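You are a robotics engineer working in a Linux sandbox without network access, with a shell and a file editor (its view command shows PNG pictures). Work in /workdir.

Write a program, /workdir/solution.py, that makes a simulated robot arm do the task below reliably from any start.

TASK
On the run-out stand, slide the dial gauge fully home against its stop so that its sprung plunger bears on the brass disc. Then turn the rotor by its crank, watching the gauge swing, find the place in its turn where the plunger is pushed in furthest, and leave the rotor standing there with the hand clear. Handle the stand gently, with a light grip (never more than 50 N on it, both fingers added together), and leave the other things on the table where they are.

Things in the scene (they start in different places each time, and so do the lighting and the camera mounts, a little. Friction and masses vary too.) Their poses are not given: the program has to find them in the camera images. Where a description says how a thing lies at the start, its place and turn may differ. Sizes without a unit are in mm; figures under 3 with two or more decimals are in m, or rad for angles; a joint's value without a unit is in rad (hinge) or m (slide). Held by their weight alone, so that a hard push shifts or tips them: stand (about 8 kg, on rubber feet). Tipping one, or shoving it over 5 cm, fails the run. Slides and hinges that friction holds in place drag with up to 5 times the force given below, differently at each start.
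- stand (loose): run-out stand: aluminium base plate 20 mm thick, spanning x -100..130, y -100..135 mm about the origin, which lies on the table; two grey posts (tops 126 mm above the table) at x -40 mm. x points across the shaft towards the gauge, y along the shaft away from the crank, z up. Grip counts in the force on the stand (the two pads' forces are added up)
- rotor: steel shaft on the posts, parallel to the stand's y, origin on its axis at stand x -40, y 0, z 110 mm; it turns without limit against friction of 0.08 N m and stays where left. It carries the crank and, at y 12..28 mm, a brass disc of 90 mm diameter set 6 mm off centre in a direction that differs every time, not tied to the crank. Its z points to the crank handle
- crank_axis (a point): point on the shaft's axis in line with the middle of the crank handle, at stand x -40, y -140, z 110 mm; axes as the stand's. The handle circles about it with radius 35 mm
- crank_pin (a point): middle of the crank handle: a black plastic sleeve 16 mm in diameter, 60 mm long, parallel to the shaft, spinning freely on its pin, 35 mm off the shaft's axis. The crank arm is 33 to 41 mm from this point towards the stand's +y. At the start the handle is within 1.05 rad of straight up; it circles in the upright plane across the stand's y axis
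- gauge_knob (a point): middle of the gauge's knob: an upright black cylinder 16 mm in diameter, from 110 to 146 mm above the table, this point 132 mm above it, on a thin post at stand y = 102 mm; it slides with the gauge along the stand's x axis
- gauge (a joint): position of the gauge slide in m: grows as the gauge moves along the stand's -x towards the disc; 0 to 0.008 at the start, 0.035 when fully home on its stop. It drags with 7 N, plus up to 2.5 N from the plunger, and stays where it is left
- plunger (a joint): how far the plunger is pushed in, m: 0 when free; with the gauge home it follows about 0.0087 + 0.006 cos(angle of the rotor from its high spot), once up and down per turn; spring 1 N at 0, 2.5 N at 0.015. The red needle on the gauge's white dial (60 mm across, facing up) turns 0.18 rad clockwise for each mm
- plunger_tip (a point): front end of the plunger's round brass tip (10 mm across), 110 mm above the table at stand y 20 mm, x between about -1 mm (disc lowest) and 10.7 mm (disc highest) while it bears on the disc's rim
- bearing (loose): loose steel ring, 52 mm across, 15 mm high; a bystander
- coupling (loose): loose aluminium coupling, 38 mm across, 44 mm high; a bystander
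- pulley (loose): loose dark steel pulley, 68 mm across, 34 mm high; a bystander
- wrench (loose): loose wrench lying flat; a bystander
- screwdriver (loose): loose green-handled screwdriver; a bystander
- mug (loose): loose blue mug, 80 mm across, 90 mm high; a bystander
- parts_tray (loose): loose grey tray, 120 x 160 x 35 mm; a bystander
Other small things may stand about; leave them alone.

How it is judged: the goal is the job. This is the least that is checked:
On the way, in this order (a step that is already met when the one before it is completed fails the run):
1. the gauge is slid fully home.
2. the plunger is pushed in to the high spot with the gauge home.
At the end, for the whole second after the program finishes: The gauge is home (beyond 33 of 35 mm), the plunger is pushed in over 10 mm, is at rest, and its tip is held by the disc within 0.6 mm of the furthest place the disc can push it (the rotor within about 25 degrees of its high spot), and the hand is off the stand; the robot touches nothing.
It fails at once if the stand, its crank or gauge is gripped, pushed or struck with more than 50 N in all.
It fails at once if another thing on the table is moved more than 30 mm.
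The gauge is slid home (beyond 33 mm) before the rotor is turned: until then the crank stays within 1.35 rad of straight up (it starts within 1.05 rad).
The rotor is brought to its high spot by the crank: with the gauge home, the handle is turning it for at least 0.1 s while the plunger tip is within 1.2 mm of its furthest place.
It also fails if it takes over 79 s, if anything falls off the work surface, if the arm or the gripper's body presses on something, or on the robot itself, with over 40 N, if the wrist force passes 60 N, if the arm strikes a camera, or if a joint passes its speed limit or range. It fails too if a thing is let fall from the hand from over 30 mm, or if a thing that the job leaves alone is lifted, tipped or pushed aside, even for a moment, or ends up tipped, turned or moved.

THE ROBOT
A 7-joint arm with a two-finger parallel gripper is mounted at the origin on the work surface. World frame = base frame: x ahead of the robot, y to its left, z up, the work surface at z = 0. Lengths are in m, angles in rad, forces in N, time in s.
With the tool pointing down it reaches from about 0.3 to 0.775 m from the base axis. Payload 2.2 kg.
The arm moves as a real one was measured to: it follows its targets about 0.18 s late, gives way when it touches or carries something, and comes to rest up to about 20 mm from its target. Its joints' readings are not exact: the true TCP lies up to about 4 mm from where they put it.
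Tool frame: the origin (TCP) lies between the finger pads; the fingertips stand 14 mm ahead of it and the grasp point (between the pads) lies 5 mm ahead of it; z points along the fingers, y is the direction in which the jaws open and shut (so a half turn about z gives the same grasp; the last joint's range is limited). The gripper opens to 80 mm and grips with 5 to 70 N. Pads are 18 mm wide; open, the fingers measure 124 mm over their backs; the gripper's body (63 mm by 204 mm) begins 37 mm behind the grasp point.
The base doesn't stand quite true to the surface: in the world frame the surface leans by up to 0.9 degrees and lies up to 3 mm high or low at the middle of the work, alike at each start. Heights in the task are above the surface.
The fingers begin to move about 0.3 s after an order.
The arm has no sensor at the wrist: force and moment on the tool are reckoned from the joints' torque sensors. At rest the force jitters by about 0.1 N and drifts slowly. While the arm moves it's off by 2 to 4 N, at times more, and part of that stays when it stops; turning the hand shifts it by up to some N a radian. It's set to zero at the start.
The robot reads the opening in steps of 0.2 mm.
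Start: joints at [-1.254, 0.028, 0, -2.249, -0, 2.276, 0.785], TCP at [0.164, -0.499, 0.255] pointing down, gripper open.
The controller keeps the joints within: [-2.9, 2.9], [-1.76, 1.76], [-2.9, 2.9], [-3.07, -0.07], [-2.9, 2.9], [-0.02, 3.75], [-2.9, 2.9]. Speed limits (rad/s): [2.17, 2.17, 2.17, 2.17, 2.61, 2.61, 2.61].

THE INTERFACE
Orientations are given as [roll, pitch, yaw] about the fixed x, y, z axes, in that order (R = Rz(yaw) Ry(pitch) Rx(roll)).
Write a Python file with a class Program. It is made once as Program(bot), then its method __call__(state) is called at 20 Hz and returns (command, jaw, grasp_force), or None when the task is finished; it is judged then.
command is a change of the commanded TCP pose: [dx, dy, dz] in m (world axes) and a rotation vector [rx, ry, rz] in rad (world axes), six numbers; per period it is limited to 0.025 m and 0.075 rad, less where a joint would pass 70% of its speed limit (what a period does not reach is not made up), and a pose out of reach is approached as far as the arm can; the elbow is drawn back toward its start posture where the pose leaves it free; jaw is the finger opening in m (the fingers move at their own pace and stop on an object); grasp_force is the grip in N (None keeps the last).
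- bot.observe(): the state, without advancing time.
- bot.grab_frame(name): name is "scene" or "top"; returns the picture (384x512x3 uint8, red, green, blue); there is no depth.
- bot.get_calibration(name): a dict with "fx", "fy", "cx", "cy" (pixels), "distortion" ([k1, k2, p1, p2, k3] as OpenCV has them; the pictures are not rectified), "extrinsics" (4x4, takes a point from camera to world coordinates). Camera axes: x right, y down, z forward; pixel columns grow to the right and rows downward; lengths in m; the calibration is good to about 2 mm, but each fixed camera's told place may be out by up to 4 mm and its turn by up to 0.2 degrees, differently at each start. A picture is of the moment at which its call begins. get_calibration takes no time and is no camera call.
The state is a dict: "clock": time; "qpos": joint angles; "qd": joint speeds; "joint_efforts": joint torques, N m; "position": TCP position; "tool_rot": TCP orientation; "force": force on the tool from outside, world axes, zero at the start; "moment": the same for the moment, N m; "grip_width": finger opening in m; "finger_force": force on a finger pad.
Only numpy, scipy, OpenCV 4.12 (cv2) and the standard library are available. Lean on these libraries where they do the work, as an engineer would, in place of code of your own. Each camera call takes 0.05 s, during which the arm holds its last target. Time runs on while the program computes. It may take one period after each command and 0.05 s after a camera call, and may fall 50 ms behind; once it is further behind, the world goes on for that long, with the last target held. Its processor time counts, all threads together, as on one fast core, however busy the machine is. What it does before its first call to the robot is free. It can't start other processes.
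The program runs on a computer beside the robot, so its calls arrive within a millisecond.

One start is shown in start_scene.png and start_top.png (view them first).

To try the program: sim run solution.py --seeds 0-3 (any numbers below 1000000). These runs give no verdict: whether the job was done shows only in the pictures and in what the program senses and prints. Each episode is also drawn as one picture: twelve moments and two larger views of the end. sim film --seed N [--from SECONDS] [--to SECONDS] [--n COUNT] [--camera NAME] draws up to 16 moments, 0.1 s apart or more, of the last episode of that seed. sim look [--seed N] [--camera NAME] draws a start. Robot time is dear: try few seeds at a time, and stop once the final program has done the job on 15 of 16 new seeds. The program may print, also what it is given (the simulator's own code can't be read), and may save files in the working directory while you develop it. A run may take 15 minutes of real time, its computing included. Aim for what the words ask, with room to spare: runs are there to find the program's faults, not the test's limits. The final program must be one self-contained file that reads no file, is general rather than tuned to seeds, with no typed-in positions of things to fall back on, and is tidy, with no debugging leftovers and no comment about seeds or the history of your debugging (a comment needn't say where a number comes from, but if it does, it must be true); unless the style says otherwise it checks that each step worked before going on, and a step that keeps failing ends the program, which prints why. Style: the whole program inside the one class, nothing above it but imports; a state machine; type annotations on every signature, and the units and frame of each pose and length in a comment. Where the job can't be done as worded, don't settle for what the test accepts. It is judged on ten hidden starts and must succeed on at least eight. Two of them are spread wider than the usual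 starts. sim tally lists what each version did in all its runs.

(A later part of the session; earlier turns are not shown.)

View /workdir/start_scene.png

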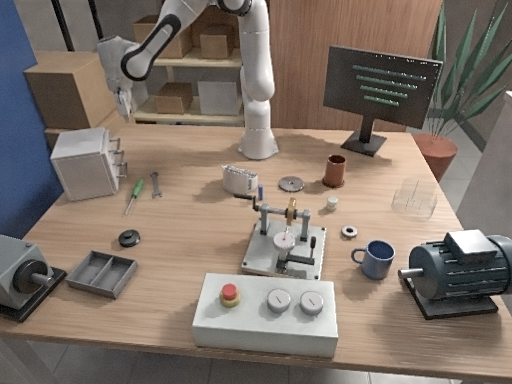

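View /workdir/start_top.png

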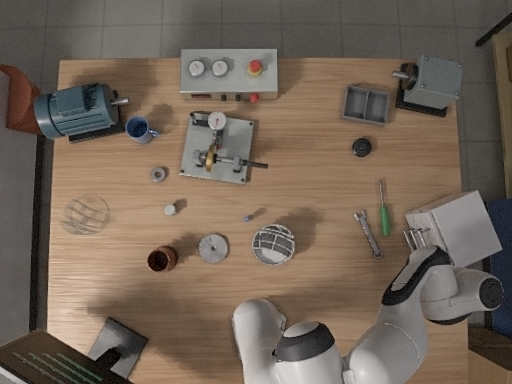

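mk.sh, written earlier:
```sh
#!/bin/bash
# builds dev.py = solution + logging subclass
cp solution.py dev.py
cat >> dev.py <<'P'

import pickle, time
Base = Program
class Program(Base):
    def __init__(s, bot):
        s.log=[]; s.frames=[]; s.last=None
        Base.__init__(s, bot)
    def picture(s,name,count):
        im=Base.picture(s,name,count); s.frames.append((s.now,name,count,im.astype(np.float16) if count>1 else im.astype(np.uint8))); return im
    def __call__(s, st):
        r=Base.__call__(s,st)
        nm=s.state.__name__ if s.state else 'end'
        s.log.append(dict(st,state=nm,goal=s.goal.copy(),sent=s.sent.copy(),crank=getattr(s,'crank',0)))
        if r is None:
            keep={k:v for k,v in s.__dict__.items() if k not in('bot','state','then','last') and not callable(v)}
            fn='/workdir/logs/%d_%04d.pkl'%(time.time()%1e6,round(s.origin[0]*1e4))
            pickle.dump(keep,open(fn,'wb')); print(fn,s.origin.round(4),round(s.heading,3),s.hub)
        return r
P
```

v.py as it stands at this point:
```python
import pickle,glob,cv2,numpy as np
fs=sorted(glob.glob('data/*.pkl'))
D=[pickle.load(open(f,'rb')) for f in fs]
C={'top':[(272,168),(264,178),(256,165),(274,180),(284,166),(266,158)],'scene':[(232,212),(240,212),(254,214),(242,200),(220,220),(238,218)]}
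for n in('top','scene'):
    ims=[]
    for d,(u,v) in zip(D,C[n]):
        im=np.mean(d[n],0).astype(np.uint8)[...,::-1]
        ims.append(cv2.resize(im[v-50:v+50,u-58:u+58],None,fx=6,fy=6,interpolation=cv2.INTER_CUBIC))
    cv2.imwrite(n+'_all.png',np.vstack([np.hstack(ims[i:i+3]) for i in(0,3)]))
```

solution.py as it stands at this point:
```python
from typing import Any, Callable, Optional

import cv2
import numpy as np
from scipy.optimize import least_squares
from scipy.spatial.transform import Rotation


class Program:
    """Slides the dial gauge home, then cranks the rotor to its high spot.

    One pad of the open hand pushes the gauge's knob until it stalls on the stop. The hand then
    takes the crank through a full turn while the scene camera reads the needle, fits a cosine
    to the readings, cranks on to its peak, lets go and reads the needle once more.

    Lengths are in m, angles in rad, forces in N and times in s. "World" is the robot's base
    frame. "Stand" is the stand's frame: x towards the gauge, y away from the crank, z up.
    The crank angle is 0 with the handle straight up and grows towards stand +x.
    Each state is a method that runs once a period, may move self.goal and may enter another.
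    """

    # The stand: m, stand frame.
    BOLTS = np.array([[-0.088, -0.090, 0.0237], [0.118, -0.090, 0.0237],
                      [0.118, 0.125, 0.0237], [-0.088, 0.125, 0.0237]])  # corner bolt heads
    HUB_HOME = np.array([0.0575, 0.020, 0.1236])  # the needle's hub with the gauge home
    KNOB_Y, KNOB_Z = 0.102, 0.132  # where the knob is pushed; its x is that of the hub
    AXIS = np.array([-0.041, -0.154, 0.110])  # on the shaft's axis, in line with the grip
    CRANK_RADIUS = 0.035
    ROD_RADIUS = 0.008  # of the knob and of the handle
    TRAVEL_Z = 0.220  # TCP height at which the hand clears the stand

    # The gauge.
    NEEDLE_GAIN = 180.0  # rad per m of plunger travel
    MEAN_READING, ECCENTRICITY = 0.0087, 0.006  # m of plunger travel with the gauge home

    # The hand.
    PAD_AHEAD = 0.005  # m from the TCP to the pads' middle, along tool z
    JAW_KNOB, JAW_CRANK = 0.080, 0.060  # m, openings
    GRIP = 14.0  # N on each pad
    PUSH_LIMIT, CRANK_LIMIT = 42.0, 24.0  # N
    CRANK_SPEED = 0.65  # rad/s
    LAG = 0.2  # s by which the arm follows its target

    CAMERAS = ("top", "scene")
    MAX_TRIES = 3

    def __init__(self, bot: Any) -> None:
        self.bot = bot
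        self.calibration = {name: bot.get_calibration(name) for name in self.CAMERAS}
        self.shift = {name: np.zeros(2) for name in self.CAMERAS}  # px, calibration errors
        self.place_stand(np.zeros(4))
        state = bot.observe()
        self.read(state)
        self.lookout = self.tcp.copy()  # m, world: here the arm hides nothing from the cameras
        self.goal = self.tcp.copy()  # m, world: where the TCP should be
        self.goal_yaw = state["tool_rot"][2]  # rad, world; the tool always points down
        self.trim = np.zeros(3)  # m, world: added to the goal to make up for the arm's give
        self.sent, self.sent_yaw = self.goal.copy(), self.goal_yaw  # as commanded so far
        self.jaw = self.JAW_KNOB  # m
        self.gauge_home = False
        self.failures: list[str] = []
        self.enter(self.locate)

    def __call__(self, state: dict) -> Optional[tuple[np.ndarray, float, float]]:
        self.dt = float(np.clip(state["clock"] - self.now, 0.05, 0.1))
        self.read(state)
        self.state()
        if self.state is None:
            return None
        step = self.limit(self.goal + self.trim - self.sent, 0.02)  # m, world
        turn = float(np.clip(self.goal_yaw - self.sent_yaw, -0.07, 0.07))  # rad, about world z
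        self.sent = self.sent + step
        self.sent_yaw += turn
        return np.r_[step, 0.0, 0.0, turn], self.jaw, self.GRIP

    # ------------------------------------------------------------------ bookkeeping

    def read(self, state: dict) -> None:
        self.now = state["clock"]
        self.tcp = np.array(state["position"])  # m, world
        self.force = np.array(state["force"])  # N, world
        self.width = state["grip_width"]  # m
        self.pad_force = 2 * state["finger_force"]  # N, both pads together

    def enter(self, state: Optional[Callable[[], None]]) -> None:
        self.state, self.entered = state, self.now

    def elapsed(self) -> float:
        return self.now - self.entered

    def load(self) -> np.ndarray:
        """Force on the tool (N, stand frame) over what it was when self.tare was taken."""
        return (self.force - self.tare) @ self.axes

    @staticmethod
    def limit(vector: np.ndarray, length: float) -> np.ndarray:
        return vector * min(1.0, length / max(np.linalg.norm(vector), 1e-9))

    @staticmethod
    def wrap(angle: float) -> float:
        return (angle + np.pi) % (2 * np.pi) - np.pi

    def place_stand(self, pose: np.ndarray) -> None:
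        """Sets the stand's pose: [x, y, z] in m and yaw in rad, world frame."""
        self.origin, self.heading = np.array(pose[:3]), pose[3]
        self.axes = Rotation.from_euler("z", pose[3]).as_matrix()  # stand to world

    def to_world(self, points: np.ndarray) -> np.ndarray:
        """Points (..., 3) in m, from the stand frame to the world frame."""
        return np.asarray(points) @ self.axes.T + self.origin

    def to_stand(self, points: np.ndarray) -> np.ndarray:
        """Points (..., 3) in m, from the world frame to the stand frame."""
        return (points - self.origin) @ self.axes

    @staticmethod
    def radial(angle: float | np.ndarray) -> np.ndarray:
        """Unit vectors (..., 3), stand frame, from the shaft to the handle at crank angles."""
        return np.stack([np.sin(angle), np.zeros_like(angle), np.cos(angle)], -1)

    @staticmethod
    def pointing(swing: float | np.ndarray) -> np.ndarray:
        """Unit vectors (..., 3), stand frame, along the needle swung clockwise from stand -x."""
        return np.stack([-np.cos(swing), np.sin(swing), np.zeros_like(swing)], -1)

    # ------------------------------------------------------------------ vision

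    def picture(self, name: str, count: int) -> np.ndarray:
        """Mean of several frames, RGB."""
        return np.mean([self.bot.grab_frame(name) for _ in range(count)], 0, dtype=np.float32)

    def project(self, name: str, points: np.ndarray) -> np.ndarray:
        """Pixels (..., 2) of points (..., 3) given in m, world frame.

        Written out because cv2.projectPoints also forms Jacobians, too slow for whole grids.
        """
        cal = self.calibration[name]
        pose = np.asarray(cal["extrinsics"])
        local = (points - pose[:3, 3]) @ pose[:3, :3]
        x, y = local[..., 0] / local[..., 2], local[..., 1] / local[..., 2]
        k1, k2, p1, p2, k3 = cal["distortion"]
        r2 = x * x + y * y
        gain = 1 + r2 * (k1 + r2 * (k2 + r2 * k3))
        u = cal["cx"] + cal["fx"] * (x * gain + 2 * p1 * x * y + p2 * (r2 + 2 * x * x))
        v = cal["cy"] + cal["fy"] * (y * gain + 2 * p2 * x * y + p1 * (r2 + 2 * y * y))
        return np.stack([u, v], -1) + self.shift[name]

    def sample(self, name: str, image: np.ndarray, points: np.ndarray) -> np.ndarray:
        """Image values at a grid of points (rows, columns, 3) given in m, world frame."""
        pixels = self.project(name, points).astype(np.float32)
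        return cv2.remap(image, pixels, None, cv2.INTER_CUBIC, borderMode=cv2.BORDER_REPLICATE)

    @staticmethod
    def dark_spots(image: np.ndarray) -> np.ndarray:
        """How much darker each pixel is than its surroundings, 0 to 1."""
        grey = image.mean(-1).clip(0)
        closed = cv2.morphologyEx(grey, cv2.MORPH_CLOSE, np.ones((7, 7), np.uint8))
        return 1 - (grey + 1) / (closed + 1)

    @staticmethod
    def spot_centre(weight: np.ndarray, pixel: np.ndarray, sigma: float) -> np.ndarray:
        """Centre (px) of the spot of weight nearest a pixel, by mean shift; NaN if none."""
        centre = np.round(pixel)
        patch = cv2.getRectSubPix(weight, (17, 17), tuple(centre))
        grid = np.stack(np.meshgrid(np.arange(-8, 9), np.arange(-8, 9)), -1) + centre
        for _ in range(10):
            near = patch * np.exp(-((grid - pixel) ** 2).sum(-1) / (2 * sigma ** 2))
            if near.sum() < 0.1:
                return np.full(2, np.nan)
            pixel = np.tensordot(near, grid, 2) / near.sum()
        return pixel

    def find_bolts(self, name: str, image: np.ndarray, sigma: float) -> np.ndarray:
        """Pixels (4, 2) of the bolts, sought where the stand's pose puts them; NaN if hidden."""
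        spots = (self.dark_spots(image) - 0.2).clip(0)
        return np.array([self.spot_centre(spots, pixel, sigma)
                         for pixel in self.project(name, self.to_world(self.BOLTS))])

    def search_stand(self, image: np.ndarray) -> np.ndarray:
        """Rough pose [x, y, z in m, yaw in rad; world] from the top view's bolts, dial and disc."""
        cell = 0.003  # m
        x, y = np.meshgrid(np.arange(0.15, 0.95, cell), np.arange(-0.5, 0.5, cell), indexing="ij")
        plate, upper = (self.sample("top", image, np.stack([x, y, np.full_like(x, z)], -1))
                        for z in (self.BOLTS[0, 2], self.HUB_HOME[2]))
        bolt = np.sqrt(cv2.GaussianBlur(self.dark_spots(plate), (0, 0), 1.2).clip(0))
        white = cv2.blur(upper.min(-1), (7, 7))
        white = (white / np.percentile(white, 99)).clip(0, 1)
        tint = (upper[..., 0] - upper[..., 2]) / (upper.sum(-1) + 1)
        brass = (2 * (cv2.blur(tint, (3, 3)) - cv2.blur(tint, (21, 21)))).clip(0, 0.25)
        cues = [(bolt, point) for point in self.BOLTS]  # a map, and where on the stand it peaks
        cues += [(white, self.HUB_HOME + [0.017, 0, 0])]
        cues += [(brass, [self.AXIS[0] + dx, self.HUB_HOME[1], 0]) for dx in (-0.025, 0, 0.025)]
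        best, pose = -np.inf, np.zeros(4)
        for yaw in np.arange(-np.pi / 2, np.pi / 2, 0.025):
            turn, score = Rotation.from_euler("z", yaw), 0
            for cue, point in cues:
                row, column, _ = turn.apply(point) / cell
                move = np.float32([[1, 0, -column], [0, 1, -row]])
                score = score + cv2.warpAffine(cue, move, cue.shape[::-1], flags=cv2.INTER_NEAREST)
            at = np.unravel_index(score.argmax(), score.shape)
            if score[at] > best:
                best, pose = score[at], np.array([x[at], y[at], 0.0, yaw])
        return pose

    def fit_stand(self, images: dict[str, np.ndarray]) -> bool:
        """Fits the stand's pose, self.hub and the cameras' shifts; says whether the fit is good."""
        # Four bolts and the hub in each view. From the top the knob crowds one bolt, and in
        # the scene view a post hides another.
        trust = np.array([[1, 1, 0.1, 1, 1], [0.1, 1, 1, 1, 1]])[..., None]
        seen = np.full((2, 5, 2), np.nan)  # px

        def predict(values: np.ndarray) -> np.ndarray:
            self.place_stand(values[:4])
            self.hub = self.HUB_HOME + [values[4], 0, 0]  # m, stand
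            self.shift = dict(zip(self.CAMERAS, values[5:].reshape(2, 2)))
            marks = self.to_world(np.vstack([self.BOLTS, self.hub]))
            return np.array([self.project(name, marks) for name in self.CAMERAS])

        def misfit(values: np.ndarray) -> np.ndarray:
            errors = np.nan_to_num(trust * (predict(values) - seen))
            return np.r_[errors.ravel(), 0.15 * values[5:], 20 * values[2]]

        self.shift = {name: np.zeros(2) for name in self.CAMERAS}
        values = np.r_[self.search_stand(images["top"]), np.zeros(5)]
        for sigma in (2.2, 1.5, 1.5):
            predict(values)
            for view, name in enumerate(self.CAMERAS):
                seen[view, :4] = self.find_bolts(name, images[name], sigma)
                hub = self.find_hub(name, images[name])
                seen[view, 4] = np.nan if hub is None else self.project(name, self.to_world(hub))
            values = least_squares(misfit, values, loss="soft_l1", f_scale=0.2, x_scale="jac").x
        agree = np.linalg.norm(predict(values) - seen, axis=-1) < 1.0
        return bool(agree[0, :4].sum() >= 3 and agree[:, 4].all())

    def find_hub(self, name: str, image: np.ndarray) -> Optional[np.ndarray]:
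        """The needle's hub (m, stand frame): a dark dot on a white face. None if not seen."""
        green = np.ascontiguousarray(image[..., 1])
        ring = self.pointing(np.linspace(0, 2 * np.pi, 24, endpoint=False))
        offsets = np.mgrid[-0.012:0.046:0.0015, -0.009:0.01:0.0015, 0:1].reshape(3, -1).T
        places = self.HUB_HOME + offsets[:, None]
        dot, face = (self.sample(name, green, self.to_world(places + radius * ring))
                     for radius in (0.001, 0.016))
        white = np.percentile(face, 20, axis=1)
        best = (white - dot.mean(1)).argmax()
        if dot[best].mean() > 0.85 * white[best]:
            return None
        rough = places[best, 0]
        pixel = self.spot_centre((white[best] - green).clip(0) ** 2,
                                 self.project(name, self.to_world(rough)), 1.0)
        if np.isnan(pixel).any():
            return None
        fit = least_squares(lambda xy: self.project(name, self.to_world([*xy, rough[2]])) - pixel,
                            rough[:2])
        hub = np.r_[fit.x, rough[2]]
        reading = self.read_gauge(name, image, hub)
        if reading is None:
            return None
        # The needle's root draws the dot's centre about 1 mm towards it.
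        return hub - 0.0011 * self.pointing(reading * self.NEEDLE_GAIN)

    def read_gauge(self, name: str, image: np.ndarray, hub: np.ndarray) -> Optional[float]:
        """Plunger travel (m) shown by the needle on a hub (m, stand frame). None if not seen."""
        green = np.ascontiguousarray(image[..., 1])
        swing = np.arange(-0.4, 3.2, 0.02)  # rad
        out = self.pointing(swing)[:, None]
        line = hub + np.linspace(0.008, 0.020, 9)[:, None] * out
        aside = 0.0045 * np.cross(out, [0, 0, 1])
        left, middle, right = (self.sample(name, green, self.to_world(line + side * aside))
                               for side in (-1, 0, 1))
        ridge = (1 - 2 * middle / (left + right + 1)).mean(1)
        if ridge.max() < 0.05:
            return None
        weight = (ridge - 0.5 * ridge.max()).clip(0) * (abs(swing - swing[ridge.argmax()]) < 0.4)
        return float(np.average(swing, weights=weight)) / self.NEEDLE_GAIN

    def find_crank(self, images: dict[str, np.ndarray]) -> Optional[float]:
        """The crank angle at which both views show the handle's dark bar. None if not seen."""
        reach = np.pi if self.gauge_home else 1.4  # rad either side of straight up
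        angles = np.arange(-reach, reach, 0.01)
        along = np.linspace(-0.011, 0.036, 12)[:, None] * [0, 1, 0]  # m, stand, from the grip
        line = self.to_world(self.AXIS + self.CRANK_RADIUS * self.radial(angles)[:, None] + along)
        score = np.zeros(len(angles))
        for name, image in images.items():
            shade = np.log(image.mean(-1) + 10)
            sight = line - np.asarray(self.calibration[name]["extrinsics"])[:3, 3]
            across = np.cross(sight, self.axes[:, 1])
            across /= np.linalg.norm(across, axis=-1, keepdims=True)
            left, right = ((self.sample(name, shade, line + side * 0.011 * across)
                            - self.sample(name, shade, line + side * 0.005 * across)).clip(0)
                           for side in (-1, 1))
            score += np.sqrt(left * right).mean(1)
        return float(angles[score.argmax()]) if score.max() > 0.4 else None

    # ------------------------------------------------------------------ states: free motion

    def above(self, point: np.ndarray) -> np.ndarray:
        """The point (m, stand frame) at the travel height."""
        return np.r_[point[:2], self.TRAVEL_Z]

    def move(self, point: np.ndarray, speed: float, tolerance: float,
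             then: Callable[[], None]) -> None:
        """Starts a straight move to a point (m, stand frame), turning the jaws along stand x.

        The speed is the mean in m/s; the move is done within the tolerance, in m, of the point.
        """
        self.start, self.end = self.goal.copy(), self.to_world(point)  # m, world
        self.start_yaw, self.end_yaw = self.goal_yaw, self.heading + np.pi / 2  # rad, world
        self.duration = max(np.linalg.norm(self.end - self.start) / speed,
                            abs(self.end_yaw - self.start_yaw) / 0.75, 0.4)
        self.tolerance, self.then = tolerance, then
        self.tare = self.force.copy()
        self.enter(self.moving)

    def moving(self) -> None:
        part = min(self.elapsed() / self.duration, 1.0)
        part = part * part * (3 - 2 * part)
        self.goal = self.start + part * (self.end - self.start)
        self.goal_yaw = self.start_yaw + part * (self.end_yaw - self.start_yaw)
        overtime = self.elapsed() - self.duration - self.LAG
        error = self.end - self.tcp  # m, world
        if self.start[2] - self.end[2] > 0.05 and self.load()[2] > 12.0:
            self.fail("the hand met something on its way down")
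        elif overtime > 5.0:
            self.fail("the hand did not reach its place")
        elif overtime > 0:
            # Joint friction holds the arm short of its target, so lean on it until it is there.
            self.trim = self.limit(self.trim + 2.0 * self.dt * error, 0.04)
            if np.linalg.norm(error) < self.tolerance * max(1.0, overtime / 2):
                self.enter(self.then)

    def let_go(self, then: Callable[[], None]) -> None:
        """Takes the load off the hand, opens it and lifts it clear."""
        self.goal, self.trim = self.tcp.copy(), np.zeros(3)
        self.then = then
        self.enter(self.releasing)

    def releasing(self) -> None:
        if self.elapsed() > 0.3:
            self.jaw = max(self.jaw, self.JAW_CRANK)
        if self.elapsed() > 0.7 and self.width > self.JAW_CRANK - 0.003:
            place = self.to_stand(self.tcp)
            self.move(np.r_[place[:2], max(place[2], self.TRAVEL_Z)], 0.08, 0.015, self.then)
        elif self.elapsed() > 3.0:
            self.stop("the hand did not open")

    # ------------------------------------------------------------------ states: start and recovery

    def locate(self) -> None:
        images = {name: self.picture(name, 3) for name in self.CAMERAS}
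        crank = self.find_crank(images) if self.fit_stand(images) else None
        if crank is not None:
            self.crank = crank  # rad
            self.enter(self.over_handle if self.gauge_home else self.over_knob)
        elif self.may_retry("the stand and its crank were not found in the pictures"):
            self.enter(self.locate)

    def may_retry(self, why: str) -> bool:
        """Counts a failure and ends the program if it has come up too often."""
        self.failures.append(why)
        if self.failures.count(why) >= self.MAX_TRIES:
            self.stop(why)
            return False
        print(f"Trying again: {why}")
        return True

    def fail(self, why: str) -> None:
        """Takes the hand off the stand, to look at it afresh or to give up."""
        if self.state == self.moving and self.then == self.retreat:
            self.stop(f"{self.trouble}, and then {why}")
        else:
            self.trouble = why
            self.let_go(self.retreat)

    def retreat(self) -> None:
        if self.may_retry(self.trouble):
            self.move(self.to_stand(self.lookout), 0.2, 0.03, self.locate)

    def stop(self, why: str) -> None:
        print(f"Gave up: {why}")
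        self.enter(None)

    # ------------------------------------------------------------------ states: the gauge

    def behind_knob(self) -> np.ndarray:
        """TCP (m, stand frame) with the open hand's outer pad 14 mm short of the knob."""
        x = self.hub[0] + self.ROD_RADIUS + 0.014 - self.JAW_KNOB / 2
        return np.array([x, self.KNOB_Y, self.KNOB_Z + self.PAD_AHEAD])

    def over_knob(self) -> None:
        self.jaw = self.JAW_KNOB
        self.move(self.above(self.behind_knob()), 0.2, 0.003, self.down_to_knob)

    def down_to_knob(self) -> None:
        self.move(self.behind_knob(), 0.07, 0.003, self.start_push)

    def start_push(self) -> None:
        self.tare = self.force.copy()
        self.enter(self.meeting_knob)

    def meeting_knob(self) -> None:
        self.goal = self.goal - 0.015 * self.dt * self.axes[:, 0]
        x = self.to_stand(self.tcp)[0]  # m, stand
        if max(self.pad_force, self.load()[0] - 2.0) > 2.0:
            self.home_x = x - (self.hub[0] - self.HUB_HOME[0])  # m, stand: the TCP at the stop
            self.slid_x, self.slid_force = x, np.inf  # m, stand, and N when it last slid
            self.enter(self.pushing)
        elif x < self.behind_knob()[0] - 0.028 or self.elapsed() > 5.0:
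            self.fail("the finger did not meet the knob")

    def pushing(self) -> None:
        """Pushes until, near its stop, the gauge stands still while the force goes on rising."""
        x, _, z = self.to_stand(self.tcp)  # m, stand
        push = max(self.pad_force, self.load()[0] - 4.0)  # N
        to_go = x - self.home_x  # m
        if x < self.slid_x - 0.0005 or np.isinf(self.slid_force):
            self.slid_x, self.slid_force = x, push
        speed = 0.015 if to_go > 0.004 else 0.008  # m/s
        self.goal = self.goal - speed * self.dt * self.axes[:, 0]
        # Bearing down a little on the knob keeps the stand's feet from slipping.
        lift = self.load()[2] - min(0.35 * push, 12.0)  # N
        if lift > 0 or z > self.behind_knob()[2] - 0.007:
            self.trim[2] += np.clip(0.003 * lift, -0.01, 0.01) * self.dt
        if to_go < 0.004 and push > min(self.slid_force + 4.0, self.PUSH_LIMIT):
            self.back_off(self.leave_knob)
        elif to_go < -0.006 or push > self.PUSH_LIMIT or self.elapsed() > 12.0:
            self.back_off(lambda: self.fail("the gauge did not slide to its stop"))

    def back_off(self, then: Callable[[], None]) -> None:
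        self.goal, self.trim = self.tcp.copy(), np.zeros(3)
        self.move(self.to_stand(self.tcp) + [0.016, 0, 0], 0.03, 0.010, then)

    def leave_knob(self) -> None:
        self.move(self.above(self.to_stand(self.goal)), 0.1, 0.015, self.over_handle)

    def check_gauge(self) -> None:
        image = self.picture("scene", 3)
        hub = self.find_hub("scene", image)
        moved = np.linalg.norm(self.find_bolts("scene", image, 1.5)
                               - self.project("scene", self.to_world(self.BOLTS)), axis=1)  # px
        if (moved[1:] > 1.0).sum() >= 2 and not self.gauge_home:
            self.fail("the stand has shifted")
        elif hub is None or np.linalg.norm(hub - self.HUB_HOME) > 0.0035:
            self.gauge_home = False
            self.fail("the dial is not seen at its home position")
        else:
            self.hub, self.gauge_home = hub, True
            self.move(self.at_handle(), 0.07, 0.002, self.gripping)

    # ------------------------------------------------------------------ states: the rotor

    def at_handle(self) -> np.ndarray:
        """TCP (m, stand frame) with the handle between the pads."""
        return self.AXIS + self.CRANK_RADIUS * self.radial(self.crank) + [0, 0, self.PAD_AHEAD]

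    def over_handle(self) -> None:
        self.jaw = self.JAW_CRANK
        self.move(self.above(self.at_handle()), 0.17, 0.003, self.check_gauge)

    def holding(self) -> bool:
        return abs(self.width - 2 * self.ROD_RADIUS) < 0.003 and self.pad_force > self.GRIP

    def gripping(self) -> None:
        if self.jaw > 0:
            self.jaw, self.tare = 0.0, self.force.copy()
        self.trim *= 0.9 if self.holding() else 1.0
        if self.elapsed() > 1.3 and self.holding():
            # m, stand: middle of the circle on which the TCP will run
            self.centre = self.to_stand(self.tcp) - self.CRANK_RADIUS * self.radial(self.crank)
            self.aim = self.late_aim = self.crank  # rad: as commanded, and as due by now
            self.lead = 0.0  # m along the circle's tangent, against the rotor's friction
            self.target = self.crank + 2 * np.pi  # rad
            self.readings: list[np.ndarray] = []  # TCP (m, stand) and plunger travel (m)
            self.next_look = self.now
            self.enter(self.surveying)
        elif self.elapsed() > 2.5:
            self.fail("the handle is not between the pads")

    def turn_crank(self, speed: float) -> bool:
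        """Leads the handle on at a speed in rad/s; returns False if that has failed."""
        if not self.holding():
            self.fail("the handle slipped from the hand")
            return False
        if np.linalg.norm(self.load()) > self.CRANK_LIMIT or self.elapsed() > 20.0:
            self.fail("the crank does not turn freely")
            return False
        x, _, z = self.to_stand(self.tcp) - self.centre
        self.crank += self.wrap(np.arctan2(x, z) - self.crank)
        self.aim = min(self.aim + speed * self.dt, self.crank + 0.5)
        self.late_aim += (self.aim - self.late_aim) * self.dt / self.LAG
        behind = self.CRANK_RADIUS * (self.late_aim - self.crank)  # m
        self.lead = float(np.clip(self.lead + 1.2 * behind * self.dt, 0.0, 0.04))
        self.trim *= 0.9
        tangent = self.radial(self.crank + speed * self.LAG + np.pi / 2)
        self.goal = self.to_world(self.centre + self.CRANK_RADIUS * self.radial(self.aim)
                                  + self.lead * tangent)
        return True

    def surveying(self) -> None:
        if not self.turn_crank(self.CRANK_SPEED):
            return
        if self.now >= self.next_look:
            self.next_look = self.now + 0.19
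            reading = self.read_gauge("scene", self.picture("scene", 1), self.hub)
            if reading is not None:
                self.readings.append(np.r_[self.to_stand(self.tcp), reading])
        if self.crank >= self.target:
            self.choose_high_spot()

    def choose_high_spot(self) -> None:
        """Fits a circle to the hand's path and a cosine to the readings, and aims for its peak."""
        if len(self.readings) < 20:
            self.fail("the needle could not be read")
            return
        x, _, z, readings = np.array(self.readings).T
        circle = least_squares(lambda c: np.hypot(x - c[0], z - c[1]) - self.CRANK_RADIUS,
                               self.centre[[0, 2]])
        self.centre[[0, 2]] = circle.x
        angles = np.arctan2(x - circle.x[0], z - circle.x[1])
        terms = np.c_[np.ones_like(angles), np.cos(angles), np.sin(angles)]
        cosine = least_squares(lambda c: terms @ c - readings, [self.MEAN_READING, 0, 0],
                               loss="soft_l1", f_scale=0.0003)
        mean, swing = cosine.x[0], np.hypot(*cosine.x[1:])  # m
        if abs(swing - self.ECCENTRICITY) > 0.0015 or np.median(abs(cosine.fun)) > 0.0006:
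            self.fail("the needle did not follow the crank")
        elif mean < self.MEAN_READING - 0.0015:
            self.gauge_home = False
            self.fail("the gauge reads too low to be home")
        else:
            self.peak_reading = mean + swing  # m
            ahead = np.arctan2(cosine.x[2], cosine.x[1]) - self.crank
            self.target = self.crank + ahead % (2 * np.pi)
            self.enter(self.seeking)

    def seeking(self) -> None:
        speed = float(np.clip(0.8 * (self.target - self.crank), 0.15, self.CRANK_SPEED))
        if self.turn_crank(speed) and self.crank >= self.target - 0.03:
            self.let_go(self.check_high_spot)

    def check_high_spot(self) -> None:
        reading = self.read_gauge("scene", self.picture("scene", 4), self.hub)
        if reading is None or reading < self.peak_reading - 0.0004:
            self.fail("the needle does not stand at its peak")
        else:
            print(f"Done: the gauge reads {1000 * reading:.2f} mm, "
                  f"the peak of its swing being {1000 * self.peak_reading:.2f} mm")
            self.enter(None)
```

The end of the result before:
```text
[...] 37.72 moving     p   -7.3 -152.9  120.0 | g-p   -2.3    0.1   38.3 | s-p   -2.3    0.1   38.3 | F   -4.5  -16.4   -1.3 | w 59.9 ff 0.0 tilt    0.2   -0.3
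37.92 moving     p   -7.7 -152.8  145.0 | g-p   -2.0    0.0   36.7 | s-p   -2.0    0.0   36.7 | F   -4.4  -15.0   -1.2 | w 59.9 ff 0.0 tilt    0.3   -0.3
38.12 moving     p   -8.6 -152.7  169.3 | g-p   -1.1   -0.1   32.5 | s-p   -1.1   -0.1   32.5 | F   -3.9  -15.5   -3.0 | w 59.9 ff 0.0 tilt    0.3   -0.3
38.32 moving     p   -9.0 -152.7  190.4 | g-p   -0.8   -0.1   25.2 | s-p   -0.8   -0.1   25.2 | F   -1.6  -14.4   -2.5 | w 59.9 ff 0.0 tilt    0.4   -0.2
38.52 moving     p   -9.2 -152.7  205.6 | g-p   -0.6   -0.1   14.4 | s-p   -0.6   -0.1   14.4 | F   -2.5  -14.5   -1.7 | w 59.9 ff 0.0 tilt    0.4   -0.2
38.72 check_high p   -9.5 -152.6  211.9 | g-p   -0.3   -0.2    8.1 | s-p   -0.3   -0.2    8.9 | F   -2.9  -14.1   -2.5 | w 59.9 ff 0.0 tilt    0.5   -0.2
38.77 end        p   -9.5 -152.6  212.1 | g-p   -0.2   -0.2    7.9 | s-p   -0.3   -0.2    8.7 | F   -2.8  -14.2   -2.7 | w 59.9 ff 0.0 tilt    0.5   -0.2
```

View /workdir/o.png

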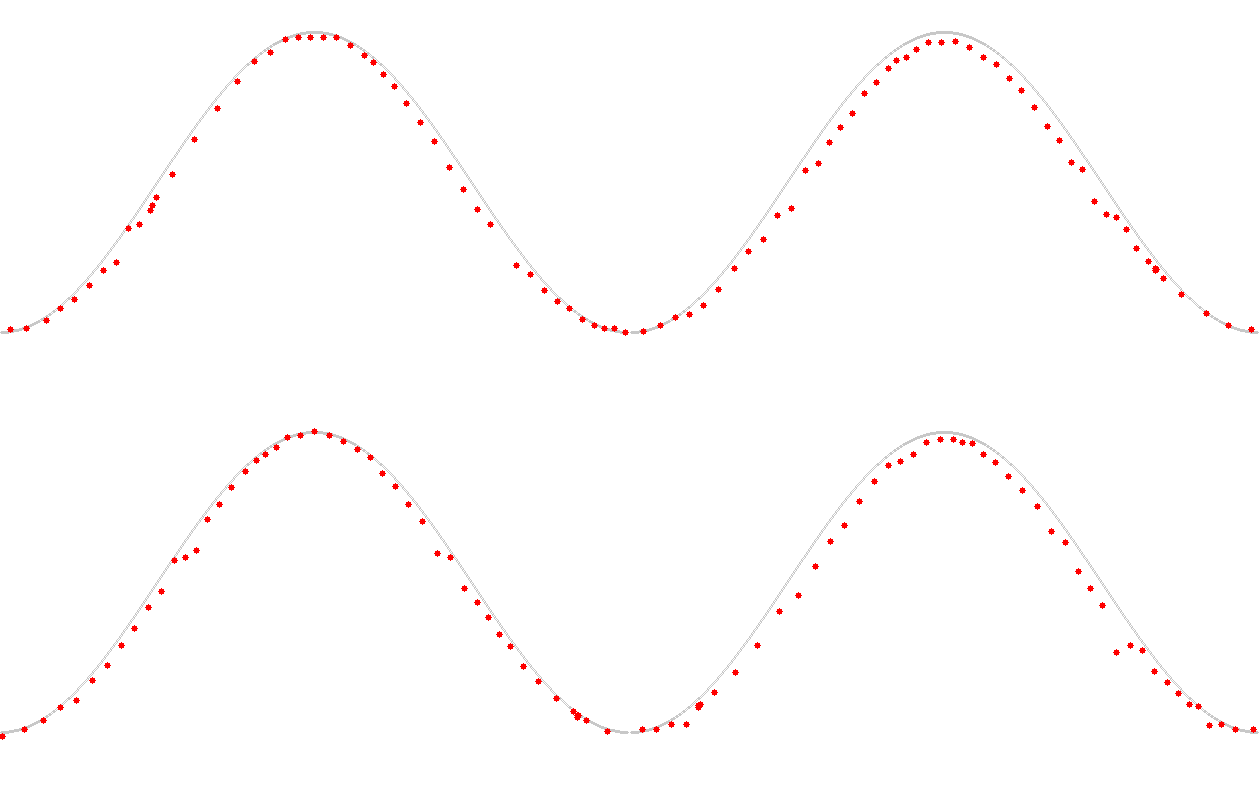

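```bash
cd /workdir; python3 - <<'E'
s=open('solution.py').read()
def R(a,b):
    global s
    assert s.count(a)==1,a
    s=s.replace(a,b)
R("[0.0575, 0.020, 0.1236]","[0.058, 0.020, 0.1236]")
R("""    KNOB_Y, KNOB_Z = 0.102, 0.132  # where the knob is pushed; its x is that of the hub
""","""    KNOB_Y, KNOB_Z = 0.102, 0.134  # where the knob is pushed; its x is that of the hub
    KNOB_LOWEST = 0.121  # lowest z at which the pad's middle still bears well on the knob
""")
R("""    LAG = 0.2  #""","""    TILT_GIVE = 0.0001  # m per N by which the TCP creeps on while a loaded pad stands still
    LAG = 0.2  #""")
R("""        fit = least_squares(lambda xy: self.project(name, self.to_world([*xy, rough[2]])) - pixel,
                            rough[:2])
        hub = np.r_[fit.x, rough[2]]
""","""
        def misfit(xy: np.ndarray) -> np.ndarray:
            return self.project(name, self.to_world(np.r_[xy, rough[2]])) - pixel

        hub = np.r_[least_squares(misfit, rough[:2]).x, rough[2]]
""")
R("""        crank = self.find_crank(images) if self.fit_stand(images) else None
        if crank is not None:
""","""        crank = None
        if self.fit_stand(images):
            self.gauge_home = self.hub[0] < self.HUB_HOME[0] + 0.0012
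            crank = self.find_crank(images)
        if crank is not None:
""")
a=s.index("    def meeting_knob"); b=s.index("    def leave_knob")
s=s[:a]+'''    def push_state(self) -> tuple[float, float]:
        """The push on the knob in N, and how far the pad has come, as a TCP x (m, stand frame)."""
        push = max(self.pad_force, self.load()[0] - 4.0)  # the wrist's reading may be 4 N out
        return push, self.to_stand(self.tcp)[0] + self.TILT_GIVE * push

    def meeting_knob(self) -> None:
        self.goal = self.goal - 0.015 * self.dt * self.axes[:, 0]
        push, x = self.push_state()
        if push > 2.0:
            self.home_x = x - (self.hub[0] - self.HUB_HOME[0])  # m, stand: x at the stop
            self.slid_x, self.slid_force = x, push  # m, stand, and N when the gauge last slid
            self.enter(self.pushing)
        elif x < self.behind_knob()[0] - 0.028 or self.elapsed() > 5.0:
            self.fail("the finger did not meet the knob")

    def pushing(self) -> None:
        """Pushes until, near its stop, the gauge stands still while the force goes on rising."""
        push, x = self.push_state()
        to_go = x - self.home_x  # m
        if x < self.slid_x - 0.0004:
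            self.slid_x, self.slid_force = x, push
        near = to_go < 0.004
        self.goal = self.goal - (0.008 if near else 0.015) * self.dt * self.axes[:, 0]
        # Bearing down a little on the knob keeps the stand's feet from slipping.
        excess = self.load()[2] - min(0.35 * push, 12.0)  # N
        if excess > 0 or self.to_stand(self.tcp)[2] - self.PAD_AHEAD > self.KNOB_LOWEST:
            self.trim[2] += np.clip(0.003 * excess, -0.01, 0.01) * self.dt
        stalled = near and push > self.slid_force + 4.5
        if stalled or to_go < -0.005 or push > self.PUSH_LIMIT or self.elapsed() > 12.0:
            self.goal, self.trim = self.tcp.copy(), np.zeros(3)
            self.move(self.to_stand(self.tcp) + [0.016, 0, 0], 0.03, 0.010,
                      self.leave_knob if stalled else self.push_failed)

    def push_failed(self) -> None:
        self.fail("the gauge did not stall on its stop")

'''+s[b:]
R("""        if (moved[1:] > 1.0).sum() >= 2 and not self.gauge_home:
""","""        # The bolts on the gauge's side are the ones that no post hides from the scene camera.
        if not self.gauge_home and moved[1] > 1.0 and moved[2] > 1.0:
""")
R("""            self.gauge_home = False
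            self.fail("the dial""","""            self.fail("the dial""")
R("""            self.gauge_home = False
            self.fail("the gauge reads""","""            self.fail("the gauge reads""")
R("""        self.trim *= 0.9 if self.holding() else 1.0
""","""        if self.holding():
            self.trim *= 0.9
""")
R("""        self.trim *= 0.9
        tangent""","""        self.trim *= 0.9  # the lead takes over from the trim
        tangent""")
R("""        circle = least_squares(lambda c: np.hypot(x - c[0], z - c[1]) - self.CRANK_RADIUS,
                               self.centre[[0, 2]])
""","""
        def off_circle(centre: np.ndarray) -> np.ndarray:
            return np.hypot(x - centre[0], z - centre[1]) - self.CRANK_RADIUS

        def off_cosine(c: np.ndarray) -> np.ndarray:
            return c[0] + c[1] * np.cos(angles) + c[2] * np.sin(angles) - readings

        circle = least_squares(off_circle, self.centre[[0, 2]])
""")
R("""        terms = np.c_[np.ones_like(angles), np.cos(angles), np.sin(angles)]
        cosine = least_squares(lambda c: terms @ c - readings, [self.MEAN_READING, 0, 0],
                               loss="soft_l1", f_scale=0.0003)
""","""        cosine = least_squares(off_cosine, [self.MEAN_READING, 0, 0], loss="soft_l1", f_scale=3e-4)
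""")
R("""            self.peak_reading = mean + swing  # m
            ahead = np.arctan2(cosine.x[2], cosine.x[1]) - self.crank
            self.target = self.crank + ahead % (2 * np.pi)
""","""            peak = np.arctan2(cosine.x[2], cosine.x[1])  # rad, crank angle of the high spot
            self.peak_reading = np.median(readings[np.argsort(np.cos(angles - peak))[-3:]])  # m
            self.target = self.crank + (peak - self.crank) % (2 * np.pi)
""")
R("self.peak_reading - 0.0004","self.peak_reading - 0.00035")
open('solution.py','w').write(s)
E
cat > t4.py <<'E'
exec(open('t.py').read().split('for f in')[0])
import copy,cv2
rng=np.random.default_rng(0)
for f in sorted(glob.glob('data/*.pkl')):
    d=pickle.load(open(f,'rb'));p=Program(Bot(d));p(d['st']);out=[]
    for mode in('dark','bright','hide','calib','rot'):
        e=copy.deepcopy(d);ref=p.to_world(p.at_handle())
        for n in('top','scene'):
            if mode=='dark': e[n]=[(i*.45+rng.normal(0,2,i.shape)).clip(0,255).astype(np.uint8) for i in e[n]]
            if mode=='bright': e[n]=[(i*1.5).clip(0,255).astype(np.uint8) for i in e[n]]
            if mode=='calib': e['cal'][n]['extrinsics'][:3,3]+=rng.uniform(-.004,.004,3)
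            if mode=='rot':
                from scipy.spatial.transform import Rotation as Ro
                T=np.eye(4);T[:3,:3]=Ro.from_euler('z',np.sign(p.heading)*.4).as_matrix();T[:3,3]=p.origin-T[:3,:3]@p.origin+[.06,.08,0]
                e['cal'][n]['extrinsics']=T@e['cal'][n]['extrinsics']
        if mode=='rot': ref=T[:3,:3]@ref+T[:3,3]
        if mode=='hide':
            v=int(p.project('scene',p.to_world(p.BOLTS))[1:3,1].min())-3
            for i in e['scene']: i[v:v+40]=170
        q=Program(Bot(e));q(e['st'])
        out.append('%s %.1f'%(mode,1e3*np.linalg.norm(q.to_world(q.at_handle())-ref)) if q.state==q.over_knob else mode+' FAIL')
    print(out)
E
python3 t4.py; ./mk.sh; sim run dev.py --seeds 4-9 | grep -v drawn
```

```text
['dark 0.3', 'bright 0.4', 'hide 2.3', 'calib 3.1', 'rot 0.0']
['dark 0.4', 'bright 0.1', 'hide 3.2', 'calib 3.9', 'rot 0.0']
['dark 0.5', 'bright 0.1', 'hide 6.1', 'calib 3.8', 'rot 0.0']
['dark 0.0', 'bright 0.1', 'hide 4.6', 'calib 2.1', 'rot 0.0']
['dark 0.5', 'bright 0.4', 'hide 1.6', 'calib 1.9', 'rot 0.0']
['dark 0.4', 'bright 0.4', 'hide 2.1', 'calib 2.8', 'rot 0.0']
['dark 0.2', 'bright 0.4', 'hide 2.7', 'calib 3.7', 'rot 0.0']
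['dark 0.2', 'bright 0.1', 'hide 2.4', 'calib 0.7', 'rot 0.0']
['dark 0.2', 'bright 0.1', 'hide 0.9', 'calib 2.7', 'rot 0.0']
['dark 0.3', 'bright 0.4', 'hide 0.6', 'calib 3.7', 'rot 0.0']
['dark 0.3', 'bright 0.1', 'hide 0.7', 'calib 2.0', 'rot 0.0']
['dark 0.5', 'bright 0.2', 'hide 2.1', 'calib 2.2', 'rot 0.0']
seed 4: ran (42.02 s, 0.27 s of it while the program computed)
  peaks (forces smoothed over 0.04 s; joint_speed as a share of its limit): {'wrist_N': 18.6, 'joint_speed': 0.22}
  printed:
    Done: the gauge reads 14.24 mm, the peak of its swing being 14.23 mm
    /workdir/logs/221947_5489.pkl [ 5.489e-01 -6.670e-02  1.000e-04] -0.253 [0.059  0.0188 0.1236]
    push: t 7.9-12.9 drag 12.1 max 17.7 Fz end 8.7, x0 57.0 end 26.8 exp 28.5, z 135.1->130.8
    crank: t 21.1-37.0 F med 4.7 max 8.2 pads 28.3 w 15.7..15.7 centre [ -38.  -153.7  114.6] n 49 lead 11.7 stop err -0.03
    end: handle-target deg -1.4 bolts px [nan 0.2 0.3 0.1]
seed 5: ran (44.09 s, 0.19 s of it while the program computed)
  peaks (forces smoothed over 0.04 s; joint_speed as a share of its limit): {'wrist_N': 15.9, 'joint_speed': 0.24}
  printed:
    Done: the gauge reads 14.37 mm, the peak of its swing being 14.35 mm
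    /workdir/logs/221950_5665.pkl [ 0.5665 -0.0232  0.0034] -0.133 [0.0584 0.0192 0.1236]
    push: t 8.3-13.1 drag 8.9 max 14.7 Fz end 7.7, x0 56.5 end 23.3 exp 25.1, z 135.2->131.2
    crank: t 21.6-39.1 F med 4.8 max 7.4 pads 28.5 w 15.7..15.7 centre [ -40.9 -153.7  114.4] n 50 lead 11.7 stop err -0.03
    end: handle-target deg -2.9 bolts px [nan 0.6 0.2 0.1]
seed 6: ran (41.11 s, 0.26 s of it while the program computed)
  peaks (forces smoothed over 0.04 s; joint_speed as a share of its limit): {'wrist_N': 18.95, 'joint_speed': 0.23}
  printed:
    Done: the gauge reads 14.08 mm, the peak of its swing being 14.06 mm
    /workdir/logs/221947_5512.pkl [ 0.5512 -0.007   0.0034] -0.072 [0.0583 0.0182 0.1236]
    push: t 8.2-13.3 drag 12.1 max 18.1 Fz end 6.2, x0 57.6 end 26.4 exp 28.8, z 135.0->130.5
    crank: t 21.7-36.1 F med 5.0 max 8.3 pads 28.4 w 15.7..15.7 centre [ -39.5 -153.6  114.7] n 49 lead 7.7 stop err -0.03
    end: handle-target deg 2.3 bolts px [1.4 0.1 0.1 0. ]
seed 7: ran (42.63 s, 0.17 s of it while the program computed)
  peaks (forces smoothed over 0.04 s; joint_speed as a share of its limit): {'wrist_N': 20.25, 'joint_speed': 0.21}
  printed:
    Done: the gauge reads 14.38 mm, the peak of its swing being 14.36 mm
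    /workdir/logs/221948_5081.pkl [ 0.5081 -0.0559  0.0026] -0.163 [0.0584 0.0196 0.1236]
    push: t 8.0-13.9 drag 12.1 max 18.7 Fz end 6.5, x0 64.0 end 27.3 exp 29.7, z 134.5->129.6
    crank: t 22.2-37.8 F med 5.5 max 8.2 pads 28.5 w 15.7..15.7 centre [ -38.1 -153.8  115.6] n 49 lead 5.4 stop err -0.04
    end: handle-target deg 22.1 bolts px [0.9 0.2 0.2 0.3]
seed 8: ran (42.3 s, 0.2 s of it while the program computed)
  peaks (forces smoothed over 0.04 s; joint_speed as a share of its limit): {'wrist_N': 18.81, 'joint_speed': 0.26}
  printed:
    Done: the gauge reads 14.25 mm, the peak of its swing being 14.29 mm
    /workdir/logs/222009_5302.pkl [0.5302 0.1046 0.0018] 0.173 [0.0569 0.0184 0.1236]
    push: t 8.6-13.9 drag 12.1 max 17.8 Fz end 6.4, x0 58.7 end 25.6 exp 27.7, z 134.9->130.3
    crank: t 22.2-37.3 F med 5.4 max 8.1 pads 28.4 w 15.7..15.7 centre [ -39.5 -153.6  114.6] n 47 lead 11.7 stop err -0.03
    end: handle-target deg 1.3 bolts px [0.4 0.1 0.2 0.5]
seed 9: ran (40.44 s, 0.19 s of it while the program computed)
  peaks (forces smoothed over 0.04 s; joint_speed as a share of its limit): {'wrist_N': 19.08, 'joint_speed': 0.22}
  printed:
    Done: the gauge reads 14.17 mm, the peak of its swing being 14.07 mm
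    /workdir/logs/222008_4868.pkl [ 0.4868 -0.0636  0.0033] 0.166 [0.0583 0.0189 0.1236]
    push: t 8.5-13.7 drag 12.1 max 18.2 Fz end 8.7, x0 52.0 end 22.5 exp 25.1, z 134.3->129.8
    crank: t 21.4-35.6 F med 3.6 max 9.0 pads 28.4 w 15.4..15.7 centre [ -42.6 -154.3  113.2] n 48 lead 5.3 stop err -0.03
    end: handle-target deg 27.9 bolts px [0.5 0.1 0.3 4. ]
6 run
```

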